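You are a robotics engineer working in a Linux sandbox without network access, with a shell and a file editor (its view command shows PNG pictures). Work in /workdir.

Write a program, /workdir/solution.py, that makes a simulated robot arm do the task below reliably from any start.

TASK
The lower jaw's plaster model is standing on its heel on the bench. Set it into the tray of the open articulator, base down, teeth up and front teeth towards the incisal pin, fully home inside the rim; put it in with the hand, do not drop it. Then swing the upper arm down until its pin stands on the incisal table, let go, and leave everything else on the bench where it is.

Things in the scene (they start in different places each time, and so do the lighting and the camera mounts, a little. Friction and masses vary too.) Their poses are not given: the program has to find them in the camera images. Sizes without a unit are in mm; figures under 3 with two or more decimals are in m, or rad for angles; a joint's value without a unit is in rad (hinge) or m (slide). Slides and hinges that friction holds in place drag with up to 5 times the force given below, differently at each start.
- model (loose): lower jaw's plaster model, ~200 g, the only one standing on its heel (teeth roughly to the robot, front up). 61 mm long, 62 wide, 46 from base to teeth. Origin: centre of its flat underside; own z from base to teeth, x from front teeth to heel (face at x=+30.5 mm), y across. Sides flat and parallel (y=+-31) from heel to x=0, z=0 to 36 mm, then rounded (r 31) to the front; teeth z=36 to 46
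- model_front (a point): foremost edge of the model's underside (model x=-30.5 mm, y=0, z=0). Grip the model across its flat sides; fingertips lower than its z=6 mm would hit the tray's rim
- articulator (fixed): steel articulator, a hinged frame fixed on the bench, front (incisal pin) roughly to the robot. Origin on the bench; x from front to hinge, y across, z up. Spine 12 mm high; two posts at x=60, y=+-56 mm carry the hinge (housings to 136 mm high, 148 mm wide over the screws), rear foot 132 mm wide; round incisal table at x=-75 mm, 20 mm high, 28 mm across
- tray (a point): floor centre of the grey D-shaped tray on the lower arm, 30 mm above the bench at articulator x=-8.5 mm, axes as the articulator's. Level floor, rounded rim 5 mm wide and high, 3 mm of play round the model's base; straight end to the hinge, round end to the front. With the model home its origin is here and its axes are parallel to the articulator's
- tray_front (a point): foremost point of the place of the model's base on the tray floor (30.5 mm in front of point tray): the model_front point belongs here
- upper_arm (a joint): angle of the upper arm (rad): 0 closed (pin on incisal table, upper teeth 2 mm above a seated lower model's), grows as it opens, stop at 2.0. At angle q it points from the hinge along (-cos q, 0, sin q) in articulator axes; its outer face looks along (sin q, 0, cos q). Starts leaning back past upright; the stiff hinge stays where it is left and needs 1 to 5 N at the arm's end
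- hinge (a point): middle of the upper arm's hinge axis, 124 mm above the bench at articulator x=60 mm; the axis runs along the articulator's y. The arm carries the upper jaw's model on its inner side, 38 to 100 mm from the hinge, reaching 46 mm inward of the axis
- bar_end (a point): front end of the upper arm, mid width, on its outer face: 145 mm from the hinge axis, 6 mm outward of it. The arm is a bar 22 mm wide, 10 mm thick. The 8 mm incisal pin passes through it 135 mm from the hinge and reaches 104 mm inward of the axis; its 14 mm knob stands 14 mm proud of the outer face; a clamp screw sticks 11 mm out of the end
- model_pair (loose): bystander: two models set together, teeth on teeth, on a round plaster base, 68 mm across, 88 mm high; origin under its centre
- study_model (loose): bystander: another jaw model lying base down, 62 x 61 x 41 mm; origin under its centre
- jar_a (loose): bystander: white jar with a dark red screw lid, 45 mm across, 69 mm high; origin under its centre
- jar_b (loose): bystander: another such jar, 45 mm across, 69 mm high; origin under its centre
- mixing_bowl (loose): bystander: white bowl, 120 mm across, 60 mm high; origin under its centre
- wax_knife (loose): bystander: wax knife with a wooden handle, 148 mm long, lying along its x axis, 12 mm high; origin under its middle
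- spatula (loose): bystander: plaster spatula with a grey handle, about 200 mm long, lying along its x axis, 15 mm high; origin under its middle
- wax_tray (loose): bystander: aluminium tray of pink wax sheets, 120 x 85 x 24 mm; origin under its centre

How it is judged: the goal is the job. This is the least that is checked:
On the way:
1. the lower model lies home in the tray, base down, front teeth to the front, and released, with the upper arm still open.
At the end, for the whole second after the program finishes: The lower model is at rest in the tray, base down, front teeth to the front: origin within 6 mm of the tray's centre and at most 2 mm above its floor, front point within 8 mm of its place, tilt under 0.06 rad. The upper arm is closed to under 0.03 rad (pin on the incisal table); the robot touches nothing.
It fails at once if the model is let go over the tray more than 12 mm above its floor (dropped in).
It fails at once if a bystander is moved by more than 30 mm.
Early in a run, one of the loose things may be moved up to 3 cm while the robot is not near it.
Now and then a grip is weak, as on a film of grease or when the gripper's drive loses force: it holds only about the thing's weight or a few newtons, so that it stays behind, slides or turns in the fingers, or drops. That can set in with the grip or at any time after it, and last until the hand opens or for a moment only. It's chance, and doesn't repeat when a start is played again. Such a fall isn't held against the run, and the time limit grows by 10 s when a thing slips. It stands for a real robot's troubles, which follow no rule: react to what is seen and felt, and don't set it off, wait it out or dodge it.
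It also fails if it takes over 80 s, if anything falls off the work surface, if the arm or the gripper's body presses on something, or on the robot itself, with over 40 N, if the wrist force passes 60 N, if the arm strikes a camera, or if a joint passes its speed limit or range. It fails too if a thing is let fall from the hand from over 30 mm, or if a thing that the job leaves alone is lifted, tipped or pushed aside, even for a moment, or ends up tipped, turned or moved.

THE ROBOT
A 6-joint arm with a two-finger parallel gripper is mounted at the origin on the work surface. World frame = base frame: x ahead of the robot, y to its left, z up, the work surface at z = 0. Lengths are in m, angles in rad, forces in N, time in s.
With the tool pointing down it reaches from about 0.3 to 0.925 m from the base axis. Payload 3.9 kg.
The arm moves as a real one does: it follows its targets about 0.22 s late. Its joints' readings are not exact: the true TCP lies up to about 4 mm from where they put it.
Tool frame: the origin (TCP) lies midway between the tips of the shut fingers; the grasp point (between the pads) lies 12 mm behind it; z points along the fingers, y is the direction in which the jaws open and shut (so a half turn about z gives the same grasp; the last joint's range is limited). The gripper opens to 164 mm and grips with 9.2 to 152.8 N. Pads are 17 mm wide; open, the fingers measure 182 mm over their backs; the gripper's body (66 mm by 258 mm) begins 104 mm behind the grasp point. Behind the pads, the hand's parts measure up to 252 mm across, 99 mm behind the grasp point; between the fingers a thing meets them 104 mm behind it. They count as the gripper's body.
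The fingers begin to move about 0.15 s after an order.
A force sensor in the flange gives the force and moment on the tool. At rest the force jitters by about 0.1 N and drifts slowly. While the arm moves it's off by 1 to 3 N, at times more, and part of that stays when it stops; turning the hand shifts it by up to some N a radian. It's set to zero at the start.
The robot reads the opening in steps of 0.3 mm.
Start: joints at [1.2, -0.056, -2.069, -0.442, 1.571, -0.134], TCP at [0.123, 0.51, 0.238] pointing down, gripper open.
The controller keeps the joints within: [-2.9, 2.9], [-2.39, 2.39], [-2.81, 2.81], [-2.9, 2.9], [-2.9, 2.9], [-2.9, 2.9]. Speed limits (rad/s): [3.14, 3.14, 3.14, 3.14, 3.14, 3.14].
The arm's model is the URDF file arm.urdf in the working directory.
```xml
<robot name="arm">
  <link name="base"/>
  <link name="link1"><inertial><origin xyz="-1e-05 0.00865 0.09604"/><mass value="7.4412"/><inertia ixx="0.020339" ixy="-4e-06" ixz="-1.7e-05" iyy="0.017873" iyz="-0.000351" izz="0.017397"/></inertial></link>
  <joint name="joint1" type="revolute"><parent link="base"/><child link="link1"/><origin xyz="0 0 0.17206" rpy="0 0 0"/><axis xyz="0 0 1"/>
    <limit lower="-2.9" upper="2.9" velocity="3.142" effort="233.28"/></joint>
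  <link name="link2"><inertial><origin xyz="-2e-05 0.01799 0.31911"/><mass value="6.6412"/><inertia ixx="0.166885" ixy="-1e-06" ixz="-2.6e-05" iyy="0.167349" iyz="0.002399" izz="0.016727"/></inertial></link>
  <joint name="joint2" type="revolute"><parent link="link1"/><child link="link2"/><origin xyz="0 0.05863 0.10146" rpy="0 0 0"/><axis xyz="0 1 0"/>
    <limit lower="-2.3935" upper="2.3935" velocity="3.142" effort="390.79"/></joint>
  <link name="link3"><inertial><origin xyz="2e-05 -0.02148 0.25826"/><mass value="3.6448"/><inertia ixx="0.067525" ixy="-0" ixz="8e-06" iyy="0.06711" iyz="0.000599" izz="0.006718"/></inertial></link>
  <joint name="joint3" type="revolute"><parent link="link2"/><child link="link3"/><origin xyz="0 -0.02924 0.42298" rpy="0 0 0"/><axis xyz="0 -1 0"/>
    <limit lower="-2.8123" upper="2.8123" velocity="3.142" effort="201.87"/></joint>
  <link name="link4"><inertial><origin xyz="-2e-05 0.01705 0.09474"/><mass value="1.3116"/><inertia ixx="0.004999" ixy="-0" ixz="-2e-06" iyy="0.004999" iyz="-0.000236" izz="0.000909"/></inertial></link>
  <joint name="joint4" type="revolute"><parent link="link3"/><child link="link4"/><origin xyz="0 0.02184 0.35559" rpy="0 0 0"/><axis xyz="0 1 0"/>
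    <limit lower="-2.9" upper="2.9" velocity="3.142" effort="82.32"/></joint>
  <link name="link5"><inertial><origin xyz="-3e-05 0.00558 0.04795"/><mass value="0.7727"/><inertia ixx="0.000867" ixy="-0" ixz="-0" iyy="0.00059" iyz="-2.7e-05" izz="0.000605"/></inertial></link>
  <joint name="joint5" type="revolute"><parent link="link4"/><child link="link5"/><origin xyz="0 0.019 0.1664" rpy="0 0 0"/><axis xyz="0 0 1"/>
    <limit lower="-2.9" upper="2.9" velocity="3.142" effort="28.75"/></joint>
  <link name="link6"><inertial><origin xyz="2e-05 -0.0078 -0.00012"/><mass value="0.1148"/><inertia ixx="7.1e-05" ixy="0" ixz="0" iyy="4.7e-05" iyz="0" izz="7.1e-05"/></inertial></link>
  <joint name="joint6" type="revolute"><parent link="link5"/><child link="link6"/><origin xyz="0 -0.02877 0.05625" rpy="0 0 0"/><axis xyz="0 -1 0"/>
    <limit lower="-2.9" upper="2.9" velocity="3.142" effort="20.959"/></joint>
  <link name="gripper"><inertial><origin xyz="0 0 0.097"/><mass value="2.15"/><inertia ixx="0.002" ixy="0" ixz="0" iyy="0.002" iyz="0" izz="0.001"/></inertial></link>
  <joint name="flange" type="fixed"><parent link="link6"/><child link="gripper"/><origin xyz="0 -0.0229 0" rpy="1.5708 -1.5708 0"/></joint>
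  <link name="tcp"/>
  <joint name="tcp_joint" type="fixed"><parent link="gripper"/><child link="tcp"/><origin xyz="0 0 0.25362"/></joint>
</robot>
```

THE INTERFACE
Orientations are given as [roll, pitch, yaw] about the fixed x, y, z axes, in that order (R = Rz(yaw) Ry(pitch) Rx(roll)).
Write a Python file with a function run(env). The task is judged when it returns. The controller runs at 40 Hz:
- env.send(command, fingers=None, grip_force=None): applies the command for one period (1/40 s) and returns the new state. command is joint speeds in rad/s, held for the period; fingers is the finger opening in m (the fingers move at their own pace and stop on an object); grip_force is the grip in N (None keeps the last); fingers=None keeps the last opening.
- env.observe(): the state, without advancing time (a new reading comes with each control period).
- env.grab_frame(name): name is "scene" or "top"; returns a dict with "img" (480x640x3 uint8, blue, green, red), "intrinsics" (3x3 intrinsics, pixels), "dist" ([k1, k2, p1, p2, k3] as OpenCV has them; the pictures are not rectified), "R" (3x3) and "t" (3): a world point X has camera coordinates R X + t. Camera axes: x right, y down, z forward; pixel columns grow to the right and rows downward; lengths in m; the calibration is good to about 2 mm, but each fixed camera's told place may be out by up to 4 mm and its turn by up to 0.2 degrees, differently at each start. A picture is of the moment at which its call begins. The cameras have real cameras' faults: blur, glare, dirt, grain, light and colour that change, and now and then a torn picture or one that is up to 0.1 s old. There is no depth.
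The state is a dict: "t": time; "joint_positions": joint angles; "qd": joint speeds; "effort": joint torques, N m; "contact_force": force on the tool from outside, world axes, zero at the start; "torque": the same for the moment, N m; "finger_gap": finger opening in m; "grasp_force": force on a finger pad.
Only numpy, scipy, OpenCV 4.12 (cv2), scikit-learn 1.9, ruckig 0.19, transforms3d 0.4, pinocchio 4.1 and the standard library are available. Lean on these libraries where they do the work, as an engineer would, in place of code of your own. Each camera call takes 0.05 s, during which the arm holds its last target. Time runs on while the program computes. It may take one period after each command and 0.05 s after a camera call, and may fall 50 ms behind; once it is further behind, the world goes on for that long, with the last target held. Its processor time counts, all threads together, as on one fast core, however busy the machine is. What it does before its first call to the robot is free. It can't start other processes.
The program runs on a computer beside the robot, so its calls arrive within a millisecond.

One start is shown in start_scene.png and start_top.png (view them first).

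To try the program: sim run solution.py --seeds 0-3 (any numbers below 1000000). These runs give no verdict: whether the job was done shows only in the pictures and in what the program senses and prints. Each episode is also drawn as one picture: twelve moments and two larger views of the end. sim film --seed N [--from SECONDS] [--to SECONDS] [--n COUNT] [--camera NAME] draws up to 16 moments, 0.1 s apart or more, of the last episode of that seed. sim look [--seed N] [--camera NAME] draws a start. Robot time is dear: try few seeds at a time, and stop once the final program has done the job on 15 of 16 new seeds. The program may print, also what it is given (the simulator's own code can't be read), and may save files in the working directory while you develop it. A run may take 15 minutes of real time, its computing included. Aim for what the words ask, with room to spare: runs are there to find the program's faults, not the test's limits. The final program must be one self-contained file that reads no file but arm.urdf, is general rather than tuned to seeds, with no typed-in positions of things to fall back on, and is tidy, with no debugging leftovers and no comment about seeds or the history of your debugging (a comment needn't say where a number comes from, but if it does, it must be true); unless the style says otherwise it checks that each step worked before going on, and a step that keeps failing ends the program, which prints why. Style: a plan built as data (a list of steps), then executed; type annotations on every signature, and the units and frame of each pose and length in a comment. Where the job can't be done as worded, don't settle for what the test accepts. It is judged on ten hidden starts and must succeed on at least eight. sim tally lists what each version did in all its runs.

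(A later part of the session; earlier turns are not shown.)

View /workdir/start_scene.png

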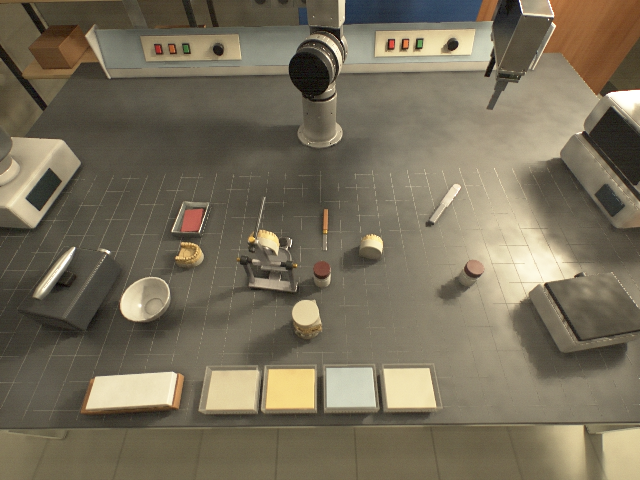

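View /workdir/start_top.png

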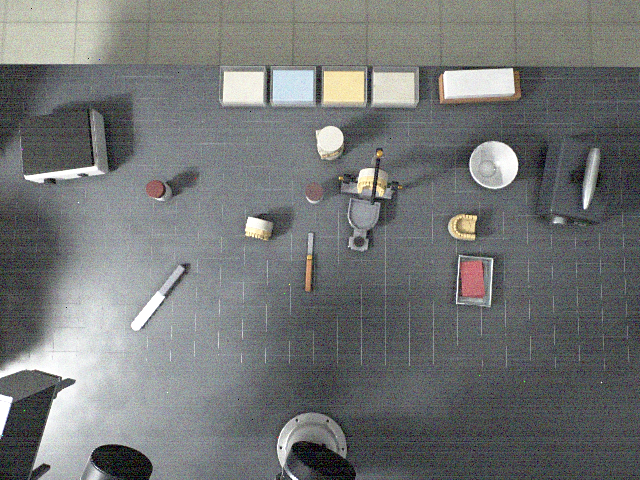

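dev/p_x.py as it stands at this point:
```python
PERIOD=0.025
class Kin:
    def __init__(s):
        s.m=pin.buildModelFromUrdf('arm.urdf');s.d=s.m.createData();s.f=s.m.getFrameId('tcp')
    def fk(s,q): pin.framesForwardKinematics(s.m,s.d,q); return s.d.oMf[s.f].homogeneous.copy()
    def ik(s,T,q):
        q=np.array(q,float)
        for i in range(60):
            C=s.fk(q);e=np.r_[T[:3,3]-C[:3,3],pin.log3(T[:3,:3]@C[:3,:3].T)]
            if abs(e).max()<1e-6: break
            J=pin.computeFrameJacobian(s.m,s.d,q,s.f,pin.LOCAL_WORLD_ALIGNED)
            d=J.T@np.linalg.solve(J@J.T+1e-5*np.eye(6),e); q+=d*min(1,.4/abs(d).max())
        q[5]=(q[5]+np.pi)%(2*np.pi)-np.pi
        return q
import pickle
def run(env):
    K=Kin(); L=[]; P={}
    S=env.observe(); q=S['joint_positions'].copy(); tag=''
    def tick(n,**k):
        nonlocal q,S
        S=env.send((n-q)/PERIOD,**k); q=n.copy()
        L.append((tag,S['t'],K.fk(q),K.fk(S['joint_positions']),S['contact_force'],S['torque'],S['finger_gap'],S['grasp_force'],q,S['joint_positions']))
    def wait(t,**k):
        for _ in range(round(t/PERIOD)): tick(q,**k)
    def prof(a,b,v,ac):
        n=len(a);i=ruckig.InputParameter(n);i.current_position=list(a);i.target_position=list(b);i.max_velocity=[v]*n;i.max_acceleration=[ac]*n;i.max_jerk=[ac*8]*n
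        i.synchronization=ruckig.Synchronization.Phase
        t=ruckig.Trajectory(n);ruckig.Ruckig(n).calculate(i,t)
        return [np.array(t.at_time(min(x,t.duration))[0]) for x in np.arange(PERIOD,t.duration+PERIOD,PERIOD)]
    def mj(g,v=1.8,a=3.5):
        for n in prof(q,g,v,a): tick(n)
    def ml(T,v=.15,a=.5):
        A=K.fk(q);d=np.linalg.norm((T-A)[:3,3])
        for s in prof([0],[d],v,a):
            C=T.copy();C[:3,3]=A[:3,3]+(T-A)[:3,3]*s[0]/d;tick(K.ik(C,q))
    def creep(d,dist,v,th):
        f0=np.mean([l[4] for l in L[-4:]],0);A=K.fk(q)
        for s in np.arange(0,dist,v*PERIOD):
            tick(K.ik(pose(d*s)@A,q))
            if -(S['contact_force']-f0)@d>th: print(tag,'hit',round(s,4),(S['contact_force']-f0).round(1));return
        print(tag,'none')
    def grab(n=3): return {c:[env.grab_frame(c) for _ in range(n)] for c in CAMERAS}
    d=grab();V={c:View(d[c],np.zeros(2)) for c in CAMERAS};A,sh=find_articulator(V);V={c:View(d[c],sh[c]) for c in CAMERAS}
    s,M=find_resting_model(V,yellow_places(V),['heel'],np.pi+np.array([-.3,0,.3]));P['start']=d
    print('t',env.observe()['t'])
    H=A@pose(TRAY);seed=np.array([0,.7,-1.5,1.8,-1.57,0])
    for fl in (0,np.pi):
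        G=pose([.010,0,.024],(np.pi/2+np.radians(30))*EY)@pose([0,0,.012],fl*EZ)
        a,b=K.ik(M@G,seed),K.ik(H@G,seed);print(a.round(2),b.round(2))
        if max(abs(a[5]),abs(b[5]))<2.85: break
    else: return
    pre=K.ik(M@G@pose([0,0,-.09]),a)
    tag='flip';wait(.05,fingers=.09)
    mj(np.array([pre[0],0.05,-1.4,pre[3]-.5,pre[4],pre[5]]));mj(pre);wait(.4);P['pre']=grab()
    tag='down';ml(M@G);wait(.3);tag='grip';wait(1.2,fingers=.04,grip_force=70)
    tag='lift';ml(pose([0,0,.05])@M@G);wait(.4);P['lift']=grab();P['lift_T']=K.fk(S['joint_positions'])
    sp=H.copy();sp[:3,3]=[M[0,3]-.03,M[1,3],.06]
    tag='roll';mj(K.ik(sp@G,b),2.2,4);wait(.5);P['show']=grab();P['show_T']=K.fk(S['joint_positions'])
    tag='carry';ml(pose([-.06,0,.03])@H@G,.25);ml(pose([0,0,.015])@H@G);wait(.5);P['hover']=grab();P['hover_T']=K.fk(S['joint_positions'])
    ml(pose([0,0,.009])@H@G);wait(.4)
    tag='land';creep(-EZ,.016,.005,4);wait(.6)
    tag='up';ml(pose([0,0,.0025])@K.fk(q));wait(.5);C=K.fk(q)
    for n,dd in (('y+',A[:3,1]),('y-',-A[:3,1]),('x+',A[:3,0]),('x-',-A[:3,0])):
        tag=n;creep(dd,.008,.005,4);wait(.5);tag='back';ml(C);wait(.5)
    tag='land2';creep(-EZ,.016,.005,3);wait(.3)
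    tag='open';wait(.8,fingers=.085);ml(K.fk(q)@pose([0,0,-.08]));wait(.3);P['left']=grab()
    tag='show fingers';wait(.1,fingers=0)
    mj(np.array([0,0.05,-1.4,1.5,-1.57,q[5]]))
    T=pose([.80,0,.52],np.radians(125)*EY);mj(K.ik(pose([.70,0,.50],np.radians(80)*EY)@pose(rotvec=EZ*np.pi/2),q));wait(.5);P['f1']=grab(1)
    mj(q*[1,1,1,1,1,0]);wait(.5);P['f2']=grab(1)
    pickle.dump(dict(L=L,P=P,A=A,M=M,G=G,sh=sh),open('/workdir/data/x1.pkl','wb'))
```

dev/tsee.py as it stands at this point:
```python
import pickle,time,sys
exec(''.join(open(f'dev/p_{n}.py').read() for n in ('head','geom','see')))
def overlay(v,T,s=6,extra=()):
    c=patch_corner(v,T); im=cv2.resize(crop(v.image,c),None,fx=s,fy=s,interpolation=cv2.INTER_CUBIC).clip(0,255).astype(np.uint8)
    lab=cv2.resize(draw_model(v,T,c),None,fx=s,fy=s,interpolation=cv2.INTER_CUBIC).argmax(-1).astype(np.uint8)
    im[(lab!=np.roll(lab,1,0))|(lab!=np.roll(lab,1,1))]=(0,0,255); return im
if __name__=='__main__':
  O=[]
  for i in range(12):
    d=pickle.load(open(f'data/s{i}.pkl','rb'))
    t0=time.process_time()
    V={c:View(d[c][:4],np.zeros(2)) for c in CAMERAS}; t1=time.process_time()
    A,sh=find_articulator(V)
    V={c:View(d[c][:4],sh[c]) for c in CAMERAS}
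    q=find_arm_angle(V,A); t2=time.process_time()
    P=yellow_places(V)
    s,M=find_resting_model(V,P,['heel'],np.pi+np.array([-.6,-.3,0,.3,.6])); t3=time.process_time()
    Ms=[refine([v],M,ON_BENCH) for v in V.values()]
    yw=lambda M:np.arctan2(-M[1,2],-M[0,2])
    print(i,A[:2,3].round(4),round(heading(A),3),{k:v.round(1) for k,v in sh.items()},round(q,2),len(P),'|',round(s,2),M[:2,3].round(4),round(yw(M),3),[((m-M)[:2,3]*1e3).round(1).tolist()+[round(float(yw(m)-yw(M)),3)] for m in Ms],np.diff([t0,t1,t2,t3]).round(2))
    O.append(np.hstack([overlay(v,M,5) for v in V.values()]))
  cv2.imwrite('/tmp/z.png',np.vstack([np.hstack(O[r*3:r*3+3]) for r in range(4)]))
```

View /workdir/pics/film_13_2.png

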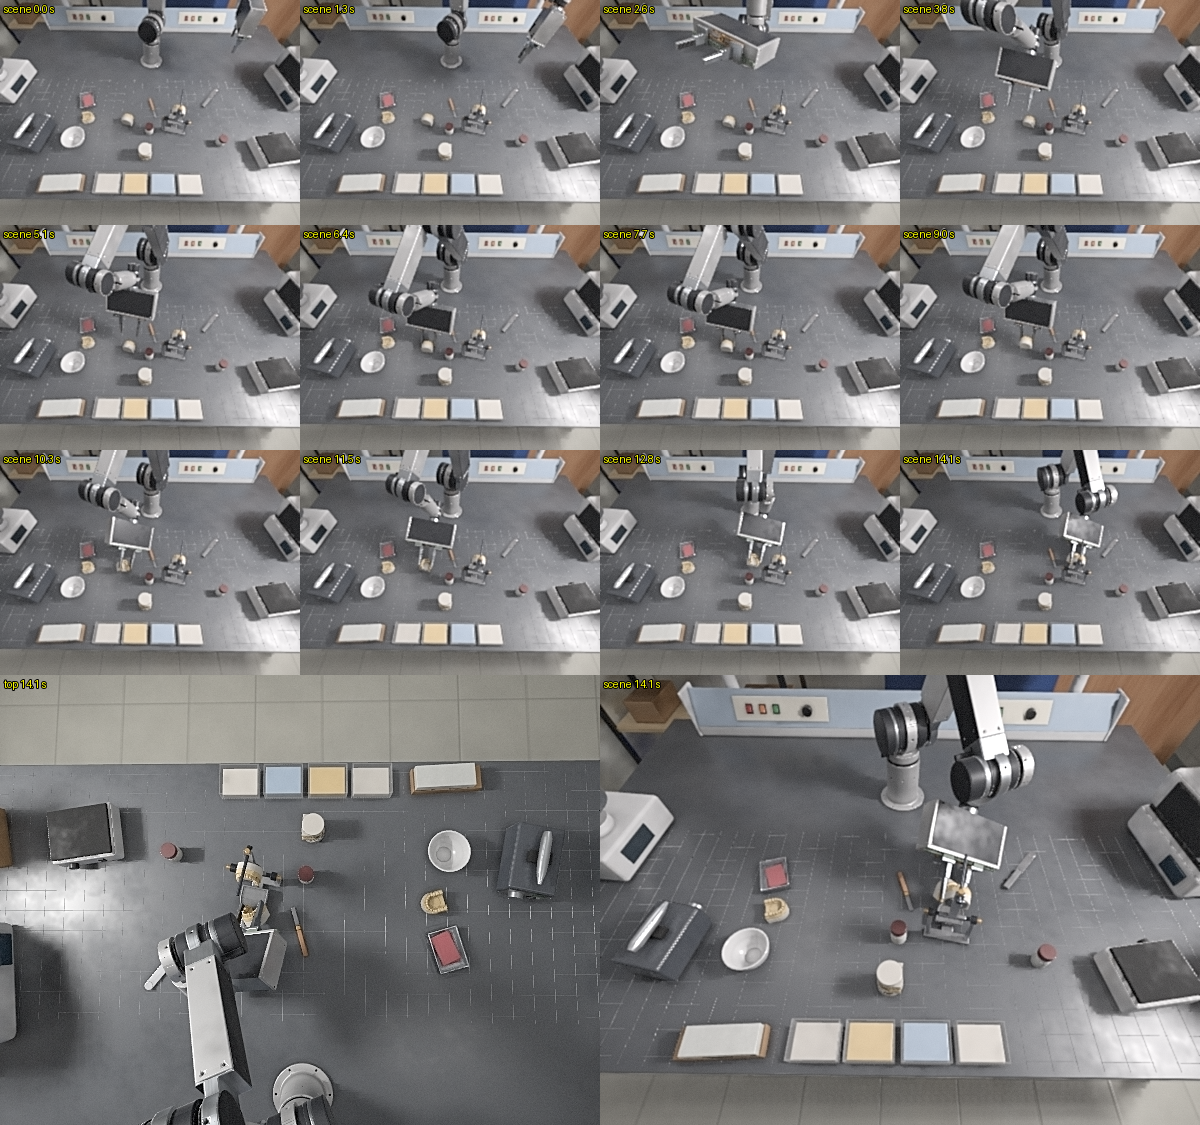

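```bash
cd /workdir; sim film --seed 2 --from 9 --to 14.1 --n 6 --camera scene; sim film --seed 2 --from 11 --to 14.1 --n 4 --camera top; ls pics
```

```text
picture: /workdir/pics/part_0_2.png
picture: /workdir/pics/part_1_2.png
film_13_2.png
look_1.png
part_0_2.png
part_1_2.png
```

View /workdir/pics/part_0_2.png

View /workdir/pics/part_1_2.png

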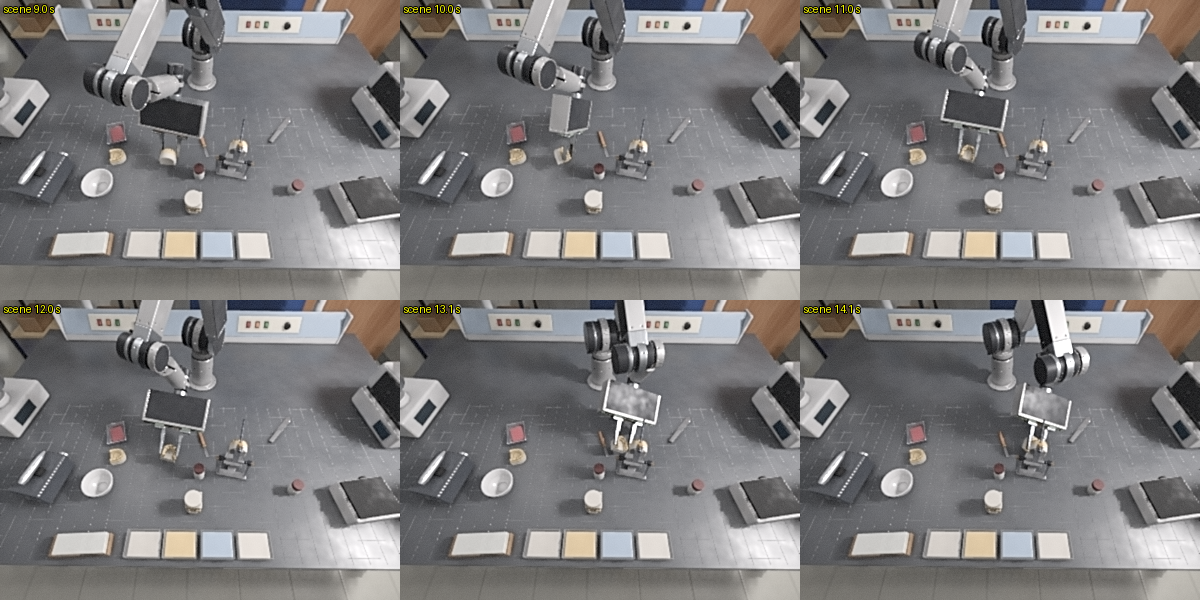

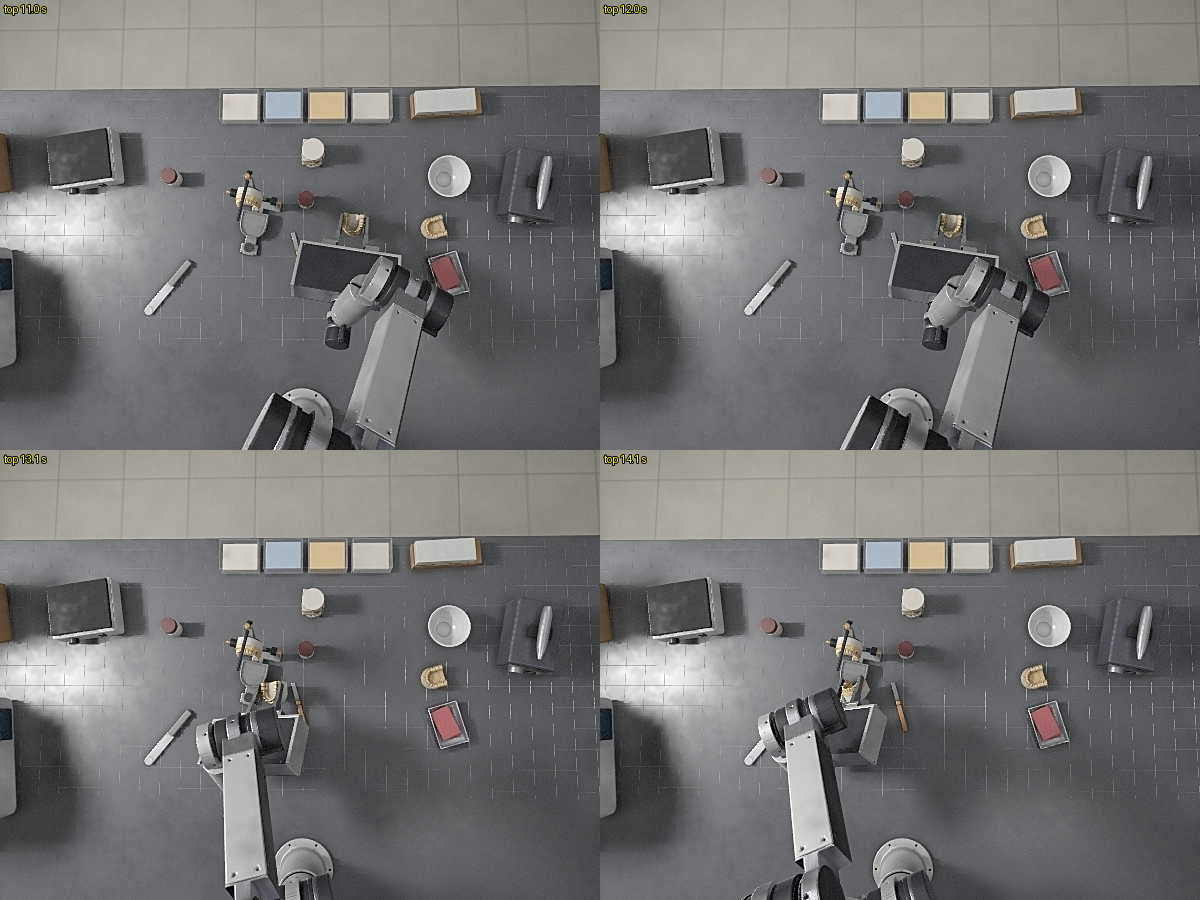

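```bash
cd /workdir; python3 -c "
import cv2,numpy as np
a=cv2.imread('pics/part_0_2.png');b=cv2.imread('pics/part_1_2.png');print(a.shape,b.shape)
z=lambda im,x,y,r:cv2.resize(im[y-r:y+r,x-r:x+r],(400,400),interpolation=cv2.INTER_CUBIC)
cv2.imwrite('/tmp/z.png',np.vstack([np.hstack([z(a,168,150,25),z(a,565,150,25),z(a,968,148,25),z(a,170,448,25)]),np.hstack([z(b,353,225,35),z(b,953,225,35),z(b,270,690,35),z(b,853,688,35)])]))"
```

View /tmp/z.png

```text
(600, 1200, 3) (900, 1200, 3)
```

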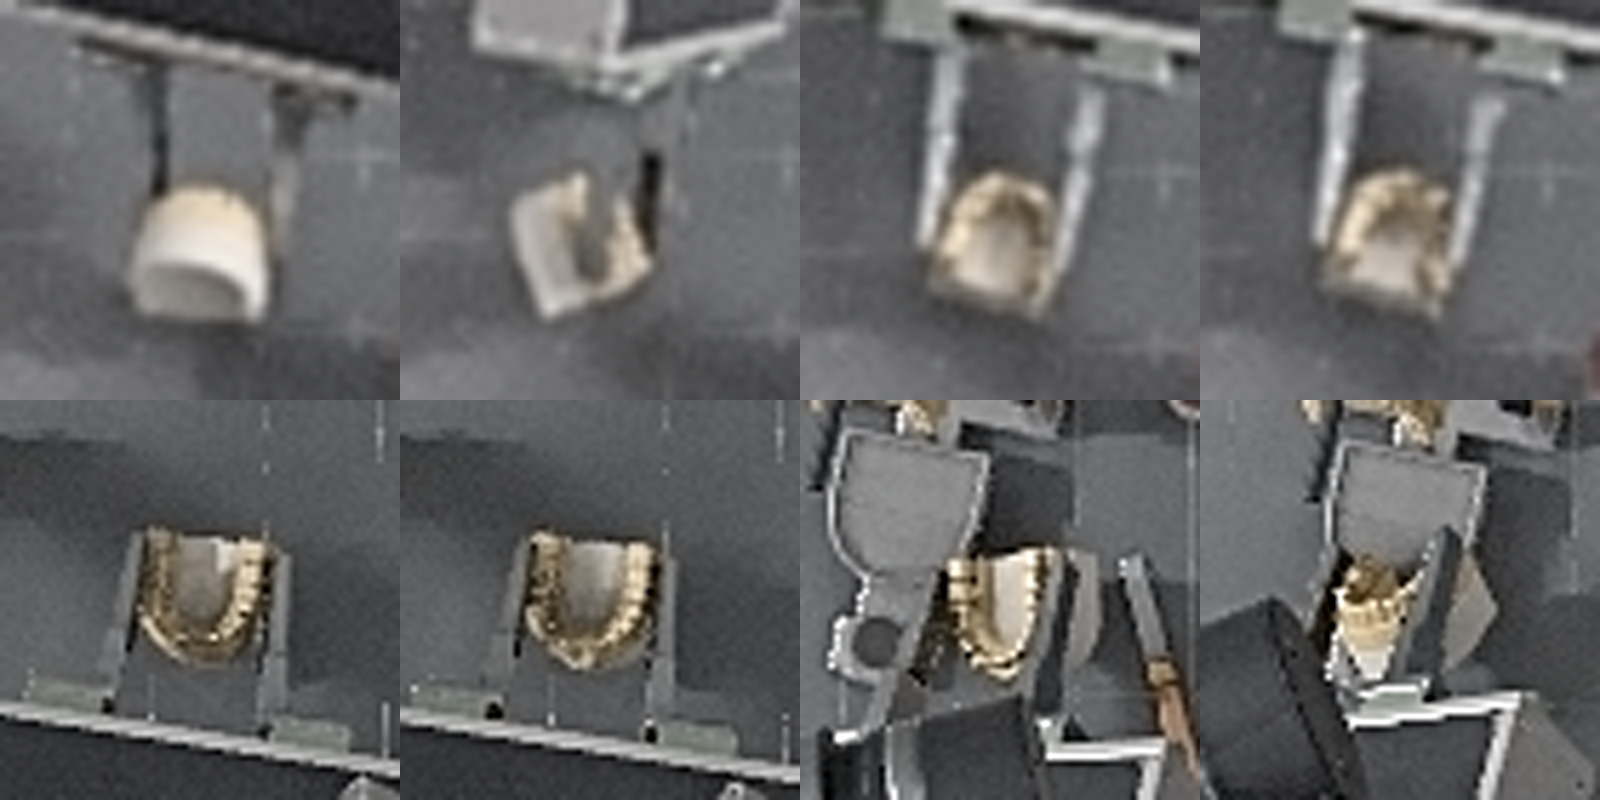

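```bash
cd /workdir; python3 - <<'E'
s=open('dev/p_x.py').read()
s=s.replace("""    sp=H.copy();sp[:3,3]=[M[0,3]-.03,M[1,3],.06]
    tag='roll';mj(K.ik(sp@G,b),2.2,4)""","""    en=K.ik(H@pose([-.05,0,.045])@G,b);print(en);sp=en.copy();sp[0]+=np.arctan2(M[1,3],M[0,3])-np.arctan2(H[1,3],H[0,3])
    assert abs(en[5])<2.9
    tag='roll';mj(sp,2.2,4)""")
s=s.replace("ml(pose([-.06,0,.03])@H@G,.25)","mj(en,.6,1.2)")
s=s.replace("def run(env):\n    K=Kin(); L=[]; P={}","def run(env):\n    L=[];P={}\n    try: go(env,L,P)\n    finally: pickle.dump(dict(L=L,P=P),open('/workdir/data/x1.pkl','wb'))\ndef go(env,L,P):\n    K=Kin()")
s=s.replace("    pickle.dump(dict(L=L,P=P,A=A,M=M,G=G,sh=sh),open('/workdir/data/x1.pkl','wb'))\n","").replace("    pre=K.ik","    P.update(A=A,M=M,G=G,sh=sh)\n    pre=K.ik")
open('dev/p_x.py','w').write(s)
E
cat dev/p_head.py dev/p_geom.py dev/p_see.py dev/p_x.py > dev/x1.py;sim run dev/x1.py --seeds 2
```

```text
seed 2: stopped at 13.69 s: the force at the wrist passed 60 N (13.69 s, 0.23 s of it while the program computed)
  peaks (forces smoothed over 0.04 s; joint_speed as a share of its limit): {'wrist_N': 61.6, 'joint_speed': 0.7}
  printed:
    t 0.5333
    [-0.4   0.81 -1.29  2.1  -1.65  3.  ] [ 0.37  0.57 -1.76  1.41 -1.08  0.31]
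    [-0.4   0.81 -1.29  2.1  -1.65 -0.14] [ 0.37  0.57 -1.76  1.41 -1.08 -2.83]
    [ 0.45410535  0.44824147 -1.82235873  1.49994179 -1.01582027 -2.77553612]
seed 2 drawn, picture: /workdir/pics/film_14_2.png
1 run
```

View /workdir/pics/film_14_2.png

```bash
cd /workdir; ls data; python3 - <<'E'
import pickle,numpy as np
np.set_printoptions(suppress=True,linewidth=200)
d=pickle.load(open('data/x1.pkl','rb'));L=d['L']
for l in L[200::6]+L[-12:]: print(l[0],round(l[1],2),(l[2][:3,3]*1e3).round(1),(l[3][:3,3]*1e3).round(1),l[4].round(1),l[5].round(2),round(l[6]*1e3,1),round(l[7],1),(l[8]-l[9]).round(3))
E
```

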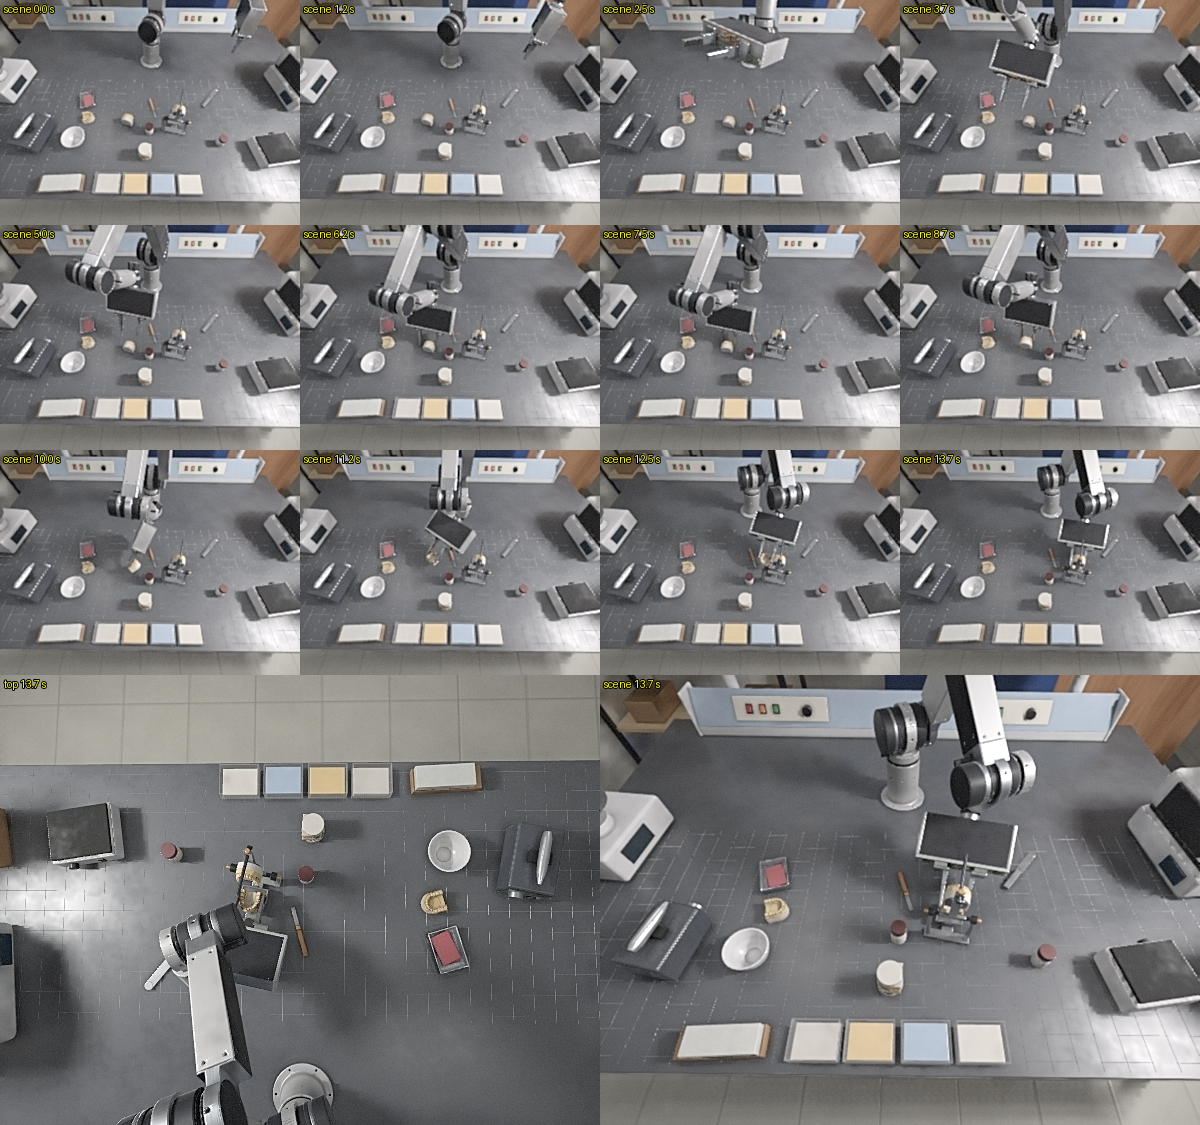

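```text
s0.pkl
s1.pkl
s10.pkl
s11.pkl
s2.pkl
s3.pkl
s4.pkl
s5.pkl
s6.pkl
s7.pkl
s8.pkl
s9.pkl
x1.pkl
down 5.86 [ 562.9 -137.3   10.1] [ 562.3 -137.3   12.5] [-1.   0.7  0.2] [0.25 1.18 0.01] 90.1 0.0 [ 0.     0.005  0.003 -0.001  0.     0.   ]
down 6.01 [ 562.9 -137.3   10.1] [ 563.2 -137.5   11.1] [-1.1  1.6  0.5] [0.25 1.18 0.03] 90.1 0.0 [ 0.     0.002  0.    -0.     0.     0.   ]
grip 6.16 [ 562.9 -137.3   10.1] [ 563.4 -137.6   10.7] [-1.   1.9  0.4] [0.26 1.19 0.02] 90.1 0.0 [ 0.     0.001 -0.     0.     0.     0.   ]
grip 6.31 [ 562.9 -137.3   10.1] [ 563.5 -137.5   10.6] [-0.9  2.5  0.5] [0.4  1.15 0.11] 77.3 0.3 [-0.     0.001 -0.001  0.     0.     0.   ]
grip 6.46 [ 562.9 -137.3   10.1] [ 563.5 -137.6   10.5] [-1.1  1.3  0.3] [ 0.23  1.22 -0.  ] 58.9 69.2 [-0.     0.    -0.001  0.    -0.    -0.   ]
grip 6.61 [ 562.9 -137.3   10.1] [ 563.5 -137.6   10.5] [-1.2  1.1  0.4] [ 0.2   1.22 -0.02] 58.9 69.1 [-0.     0.    -0.001  0.    -0.    -0.   ]
grip 6.76 [ 562.9 -137.3   10.1] [ 563.4 -137.6   10.5] [-1.3  1.1  0.7] [ 0.2   1.19 -0.03] 58.9 69.1 [-0.     0.    -0.001  0.    -0.    -0.   ]
grip 6.91 [ 562.9 -137.3   10.1] [ 563.4 -137.6   10.5] [-1.4  1.3  1. ] [ 0.19  1.19 -0.02] 58.9 69.1 [-0.     0.    -0.001  0.    -0.    -0.   ]
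grip 7.06 [ 562.9 -137.3   10.1] [ 563.4 -137.6   10.4] [-1.2  1.3  1.2] [ 0.19  1.2  -0.03] 58.9 69.1 [-0.     0.    -0.001  0.    -0.    -0.   ]
grip 7.21 [ 562.9 -137.3   10.1] [ 563.4 -137.6   10.5] [-1.4  1.1  1.3] [ 0.19  1.18 -0.03] 58.9 69.1 [-0.     0.    -0.001  0.    -0.    -0.   ]
lift 7.36 [ 562.9 -137.3   11.4] [ 563.4 -137.6   10.4] [-1.6  1.2  1.3] [ 0.19  1.2  -0.03] 58.9 69.1 [-0.    -0.001  0.     0.003 -0.    -0.   ]
lift 7.51 [ 562.9 -137.3   21.7] [ 563.5 -137.6   10.9] [-0.6  1.2 -3.9] [0.36 1.6  0.03] 58.9 69.1 [-0.    -0.014  0.008  0.023 -0.    -0.   ]
lift 7.66 [ 562.9 -137.3   40.3] [ 563.2 -137.5   18.7] [ 0.1  1.1 -3.7] [0.34 1.62 0.01] 58.9 69.1 [-0.    -0.026  0.018  0.044 -0.    -0.   ]
lift 7.81 [ 562.9 -137.3   55.4] [ 563.5 -137.6   34.3] [-1.6  0.9 -2.6] [0.32 1.54 0.01] 58.9 69.1 [-0.    -0.024  0.02   0.045 -0.    -0.   ]
lift 7.96 [ 562.9 -137.3   60. ] [ 563.7 -137.7   49.4] [-1.2  1.2 -1.1] [0.32 1.48 0.02] 58.9 69.1 [-0.    -0.012  0.011  0.024 -0.    -0.   ]
lift 8.11 [ 562.9 -137.3   60.1] [ 563.6 -137.6   57.2] [-0.3  1.5 -1.1] [0.32 1.52 0.  ] 58.9 69.1 [-0.    -0.003  0.003  0.008 -0.    -0.   ]
lift 8.26 [ 562.9 -137.3   60.1] [ 563.4 -137.6   59.5] [-1.   1.5 -2.8] [0.32 1.54 0.02] 58.9 69.1 [-0.    -0.001  0.     0.002 -0.    -0.   ]
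lift 8.41 [ 562.9 -137.3   60.1] [ 563.4 -137.6   60.1] [-0.5  1.3 -2.3] [0.33 1.54 0.  ] 58.9 69.1 [-0.    -0.    -0.     0.001 -0.    -0.   ]
roll 8.86 [ 562.9 -137.3   59.9] [ 563.4 -137.6   60.5] [-0.7  1.2 -2.8] [0.33 1.56 0.01] 58.9 69.1 [ 0.002 -0.002 -0.005 -0.004  0.004 -0.018]
roll 9.01 [ 563.  -136.9   58.9] [ 563.9 -137.8   60.8] [-1.1  1.1 -2.1] [ 0.3   1.52 -0.03] 58.9 69.1 [ 0.014 -0.011 -0.024 -0.027  0.024 -0.098]
roll 9.16 [ 562.9 -136.    57.5] [ 563.9 -137.6   59.9] [-0.4 -0.1 -3.2] [ 0.35  1.57 -0.01] 58.9 69.1 [ 0.029 -0.024 -0.049 -0.056  0.052 -0.21 ]
roll 9.31 [ 562.4 -134.6   56.9] [ 563.9 -136.9   58.6] [-0.4  1.1 -2.3] [ 0.43  1.59 -0.01] 58.9 69.1 [ 0.046 -0.039 -0.076 -0.089  0.081 -0.332]
roll 9.46 [ 561.1 -132.5   58.3] [ 563.7 -135.6   57.8] [ 0.1  1.2 -1.9] [0.59 1.61 0.  ] 58.9 69.1 [ 0.058 -0.049 -0.095 -0.112  0.102 -0.419]
roll 9.61 [ 558.5 -130.    61.7] [ 562.8 -133.7   58.4] [-0.9  0.2 -3.3] [0.79 1.7  0.  ] 58.9 69.1 [ 0.062 -0.052 -0.102 -0.12   0.11  -0.45 ]
roll 9.76 [ 554.5 -127.1   67. ] [ 560.8 -131.2   61.1] [-2.1  0.3 -4.2] [0.95 1.76 0.02] 58.9 69.1 [ 0.063 -0.053 -0.104 -0.122  0.112 -0.458]
roll 9.91 [ 548.9 -123.7   73.9] [ 557.5 -128.3   65.7] [-1.5 -0.5 -3.6] [1.13 1.82 0.02] 58.9 69.1 [ 0.063 -0.053 -0.104 -0.123  0.113 -0.46 ]
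roll 10.06 [ 541.8 -120.4   81.4] [ 552.5 -125.1   71.9] [-1.7  0.2 -2.2] [1.3  1.89 0.01] 58.9 69.0 [ 0.06  -0.051 -0.1   -0.118  0.108 -0.442]
roll 10.21 [ 535.5 -117.8   87.6] [ 546.2 -121.6   79. ] [-2.5 -0.1 -3.5] [1.45 1.94 0.01] 58.9 69.0 [ 0.049 -0.042 -0.082 -0.097  0.089 -0.36 ]
roll 10.36 [ 531.1 -116.2   91.5] [ 539.7 -118.7   85.6] [-2. -1. -3.] [1.54 2.   0.02] 58.9 69.0 [ 0.034 -0.028 -0.057 -0.066  0.061 -0.248]
roll 10.51 [ 529.4 -115.6   92.9] [ 534.6 -116.7   90.3] [-2.2  0.3 -2.9] [ 1.61  2.02 -0.01] 58.9 69.0 [ 0.017 -0.014 -0.03  -0.034  0.032 -0.126]
roll 10.66 [ 529.3 -115.6   93. ] [ 531.8 -115.7   92.8] [-1.3  0.6 -3.5] [ 1.65  2.02 -0.  ] 58.9 69.0 [ 0.006 -0.004 -0.011 -0.011  0.011 -0.041]
roll 10.81 [ 529.3 -115.6   93. ] [ 530.7 -115.6   93.5] [-1.8 -0.1 -3. ] [ 1.66  2.01 -0.01] 58.9 69.0 [ 0.002 -0.001 -0.004 -0.003  0.004 -0.011]
roll 10.96 [ 529.3 -115.6   93. ] [ 530.2 -115.6   93.5] [-1.6 -1.  -3.4] [ 1.68  2.   -0.01] 58.9 69.0 [ 0.001  0.    -0.002 -0.001  0.001 -0.003]
carry 11.41 [ 529.3 -115.5   93. ] [ 529.9 -115.6   93.4] [-1.9 -0.7 -2.8] [1.67 2.   0.01] 58.9 69.0 [ 0.     0.    -0.001  0.     0.    -0.   ]
carry 11.56 [ 530.3 -111.1   93. ] [ 529.9 -115.4   93.4] [-1.9 -0.9 -3. ] [ 1.67  2.02 -0.02] 58.9 69.0 [ 0.008  0.    -0.001  0.    -0.    -0.   ]
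carry 11.71 [533.7 -93.2  93. ] [ 530.7 -111.7   93.5] [-1.9 -1.6 -2.6] [ 1.6   2.01 -0.09] 58.9 69.0 [ 0.035  0.    -0.001  0.    -0.     0.   ]
carry 11.86 [538.4 -60.6  93. ] [533.5 -97.7  93.5] [-2.1 -2.  -2.9] [ 1.53  2.05 -0.13] 58.9 69.0 [ 0.069  0.    -0.001  0.    -0.    -0.   ]
carry 12.01 [541.6 -14.9  93. ] [537.8 -70.3  93.5] [-2.2 -2.2 -2.2] [ 1.42  2.13 -0.1 ] 58.9 69.0 [ 0.103  0.    -0.001  0.    -0.     0.   ]
carry 12.16 [540.7  33.9  93. ] [541.5 -30.4  93.5] [-1.5 -0.3 -3.4] [ 1.32  2.23 -0.04] 58.9 69.0 [ 0.119  0.    -0.001  0.    -0.     0.   ]
carry 12.31 [535.6  81.7  93. ] [542.1  15.9  93.5] [-0.8 -1.1 -3. ] [1.15 2.33 0.01] 58.9 69.0 [ 0.122  0.    -0.001  0.001 -0.     0.   ]
carry 12.46 [528.4 119.8  93. ] [538.7  63.   93.5] [-1.  -1.4 -2.5] [0.97 2.43 0.07] 58.9 69.0 [ 0.106  0.    -0.001  0.001 -0.     0.   ]
carry 12.61 [522.5 143.2  93. ] [532.4 103.6  93.5] [-1.9 -1.1 -3.2] [0.81 2.54 0.11] 58.9 69.0 [ 0.075  0.    -0.001  0.001 -0.     0.   ]
carry 12.76 [519.9 152.4  93. ] [526.1 132.   93.5] [-2.  -0.2 -2.1] [0.7  2.59 0.12] 58.9 69.0 [ 0.039  0.    -0.001  0.001 -0.    -0.   ]
carry 12.91 [519.9 152.9  93. ] [522.2 146.6  93.5] [-2.1 -0.  -3.3] [0.6  2.58 0.09] 58.9 69.0 [ 0.012  0.    -0.001  0.    -0.    -0.   ]
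carry 13.06 [524.  152.   90.4] [520.9 151.1  93.5] [-1.6 -0.5 -3.2] [0.57 2.59 0.04] 58.9 69.0 [-0.004  0.008  0.004 -0.005 -0.007 -0.005]
carry 13.21 [537.3 149.3  82.3] [523.2 151.9  91.4] [-2.9 -0.8 -2.7] [ 0.52  2.58 -0.  ] 58.9 69.0 [-0.025  0.028  0.019 -0.017 -0.021 -0.017]
carry 13.36 [554.7 145.8  71.6] [533.8 150.5  85.1] [-2.4 -0.5 -2.8] [ 0.5   2.58 -0.01] 58.9 69.0 [-0.037  0.042  0.03  -0.023 -0.03  -0.024]
carry 13.51 [566.1 143.5  64.6] [549.7 147.2  77.2] [-7.4  0.9 21. ] [ 0.37 -1.25  0.22] 58.9 69.4 [-0.029  0.037  0.026 -0.017 -0.027 -0.02 ]
carry 13.66 [568.8 142.9  63. ] [564.2 144.6  72.9] [-16.7   2.1  58.5] [-0.44 -8.98  0.21] 58.9 73.9 [-0.014  0.021  0.008 -0.006 -0.018 -0.011]
carry 13.41 [559.5 144.8  68.7] [538.7 149.6  82.2] [-2.4 -0.9 -3.2] [ 0.51  2.57 -0.01] 58.9 69.0 [-0.036  0.043  0.031 -0.022 -0.029 -0.024]
carry 13.43 [561.6 144.4  67.4] [541.2 149.1  80.6] [-2.6 -0.5 -3.2] [ 0.51  2.56 -0.02] 58.9 69.0 [-0.035  0.042  0.031 -0.021 -0.029 -0.023]
carry 13.46 [563.3 144.   66.3] [543.9 148.5  79.1] [-7.5 -0.7 14.2] [ 0.31 -0.85  0.02] 58.9 69.2 [-0.034  0.041  0.03  -0.02  -0.028 -0.022]
carry 13.48 [564.9 143.7  65.4] [546.8 147.8  78.2] [-8.1  0.7 18.9] [ 0.32 -0.93  0.14] 58.9 69.3 [-0.032  0.039  0.028 -0.018 -0.027 -0.021]
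carry 13.51 [566.1 143.5  64.6] [549.7 147.2  77.2] [-7.4  0.9 21. ] [ 0.37 -1.25  0.22] 58.9 69.4 [-0.029  0.037  0.026 -0.017 -0.027 -0.02 ]
carry 13.53 [567.1 143.3  64. ] [552.3 146.6  76.1] [-8.9  0.4 22.8] [-0.02 -1.67 -0.14] 58.9 69.5 [-0.027  0.035  0.024 -0.015 -0.025 -0.018]
carry 13.56 [567.8 143.1  63.6] [554.7 146.1  75. ] [-16.2   2.6  37.1] [ 0.18 -4.45  0.34] 58.9 69.6 [-0.024  0.032  0.021 -0.014 -0.023 -0.017]
carry 13.58 [568.3 143.   63.3] [557.5 145.9  74.5] [-17.    3.6  46.8] [ 0.23 -6.54  0.73] 58.9 69.7 [-0.022  0.029  0.018 -0.012 -0.022 -0.016]
carry 13.61 [568.6 143.   63.1] [560.  145.6  73.8] [-18.8   2.4  50.1] [-0.05 -7.07  0.38] 58.9 69.9 [-0.019  0.026  0.015 -0.01  -0.02  -0.014]
carry 13.63 [568.7 142.9  63. ] [562.1 145.1  73.2] [-16.8   2.4  51.7] [-0.09 -7.59  0.48] 58.9 72.6 [-0.016  0.024  0.011 -0.008 -0.018 -0.013]
carry 13.66 [568.8 142.9  63. ] [564.2 144.6  72.9] [-16.7   2.1  58.5] [-0.44 -8.98  0.21] 58.9 73.9 [-0.014  0.021  0.008 -0.006 -0.018 -0.011]
carry 13.68 [568.8 142.9  63. ] [566.1 144.1  72.8] [-20.1   1.8  64.7] [ -0.64 -10.11   0.11] 58.9 74.4 [-0.012  0.019  0.006 -0.005 -0.017 -0.01 ]
```

```bash
cd /workdir; cat > dev/t2.py <<'E'
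exec(open('dev/tsee.py').read().split("if __name__")[0])
P=pickle.load(open('data/x1.pkl','rb'))['P'];G=P['G'];O=[]
for k in ('pre','lift','show'):
    T=P['M'] if k=='pre' else P[k+'_T']@np.linalg.inv(G); print(T.round(3))
    V=[View(P[k][c],P['sh'][c]) for c in CAMERAS]
    O.append(np.hstack([overlay(v,T,8) for v in V]+[cv2.resize(crop(v.image,patch_corner(v,T)),None,fx=8,fy=8,interpolation=cv2.INTER_CUBIC).clip(0,255).astype(np.uint8) for v in V]))
cv2.imwrite('/tmp/z.png',np.vstack(O))
E
python3 dev/t2.py
```

View /tmp/z.png

```text
[[-0.    -0.236 -0.972  0.58 ]
 [ 0.    -0.972  0.236 -0.142]
 [-1.     0.     0.     0.03 ]
 [ 0.     0.     0.     1.   ]]
[[ 0.001 -0.236 -0.972  0.581]
 [-0.001 -0.972  0.236 -0.142]
 [-1.     0.    -0.001  0.081]
 [ 0.     0.     0.     1.   ]]
[[ 0.764  0.645 -0.002  0.514]
 [-0.645  0.764 -0.001 -0.102]
 [ 0.001  0.002  1.     0.075]
 [ 0.     0.     0.     1.   ]]
```

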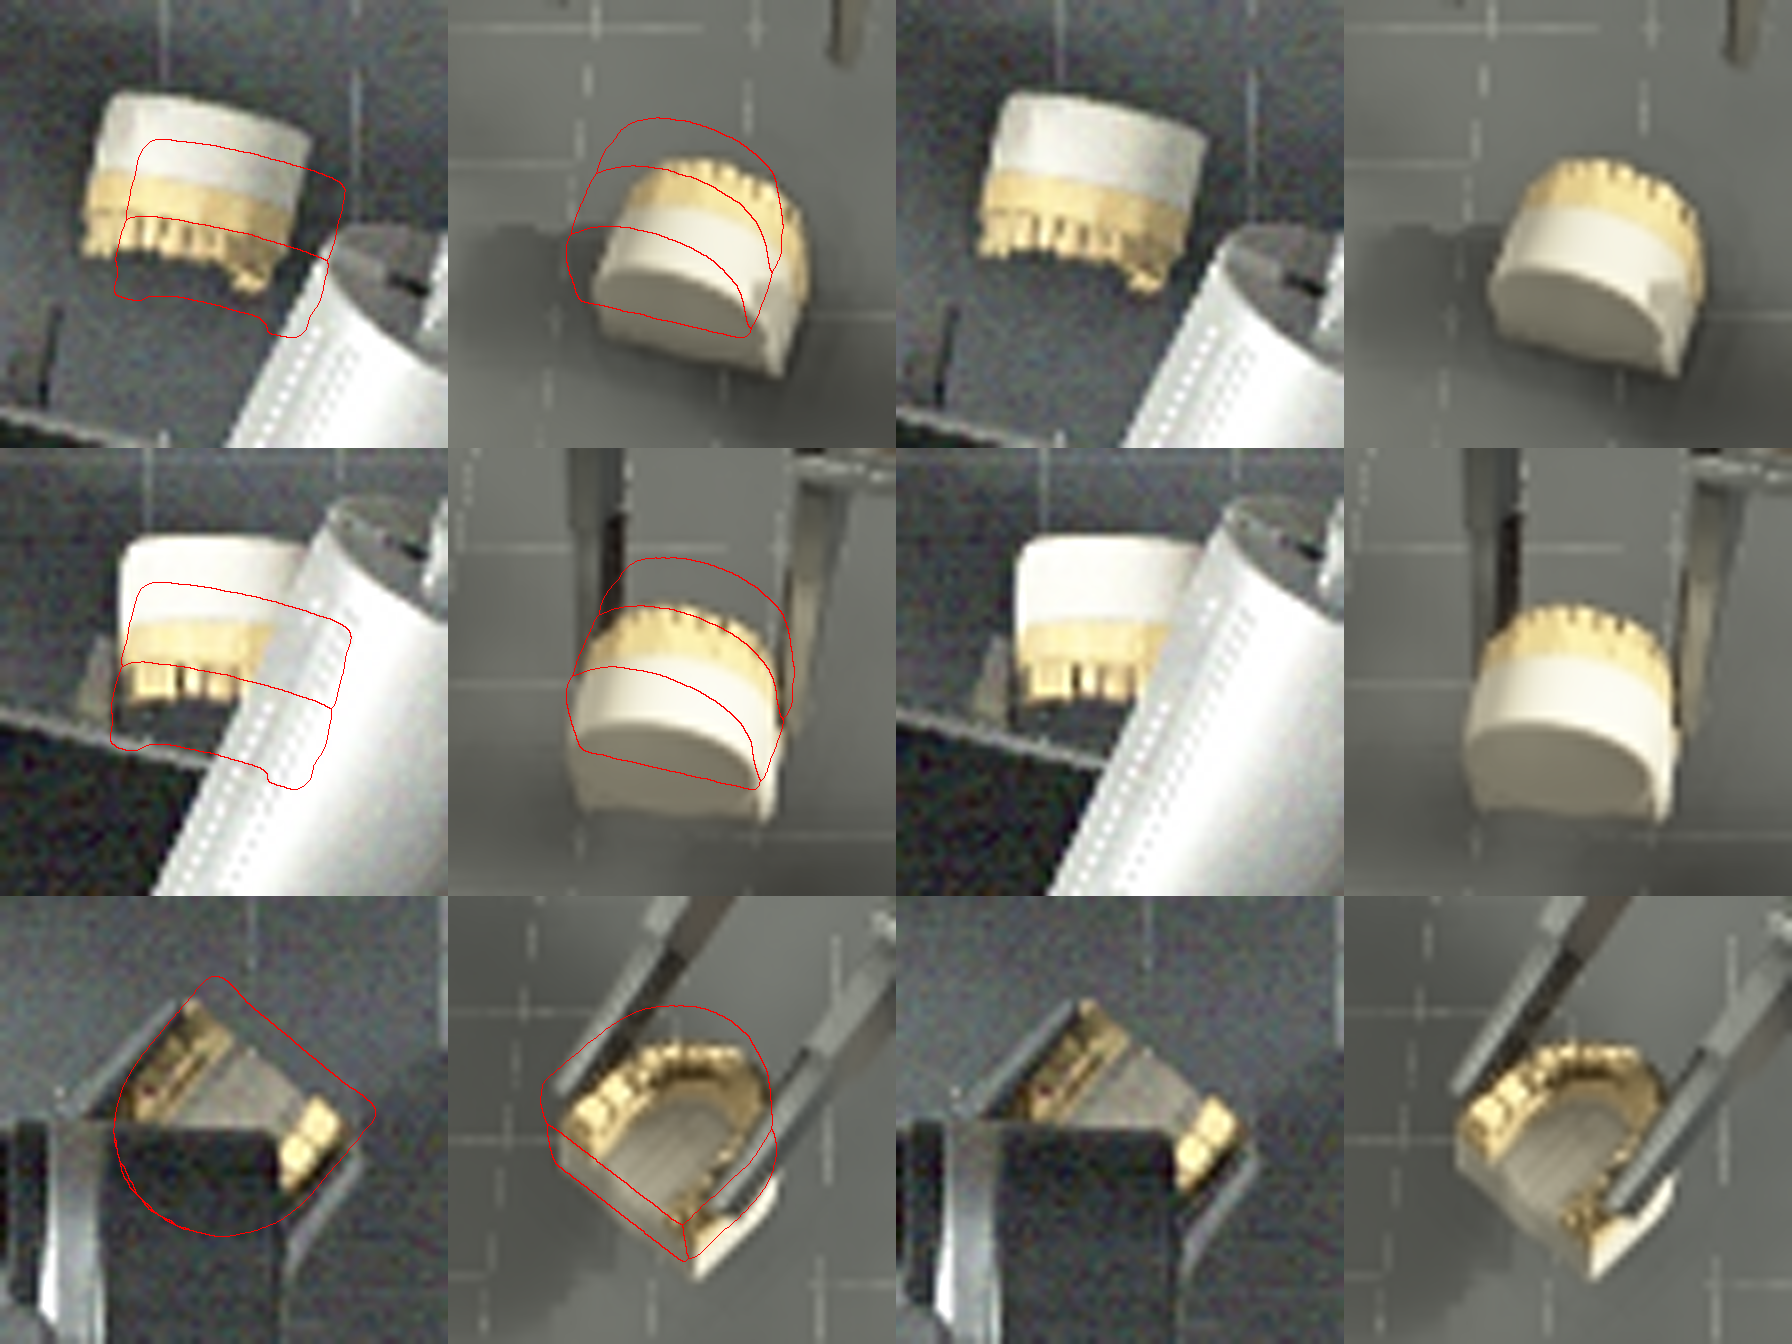

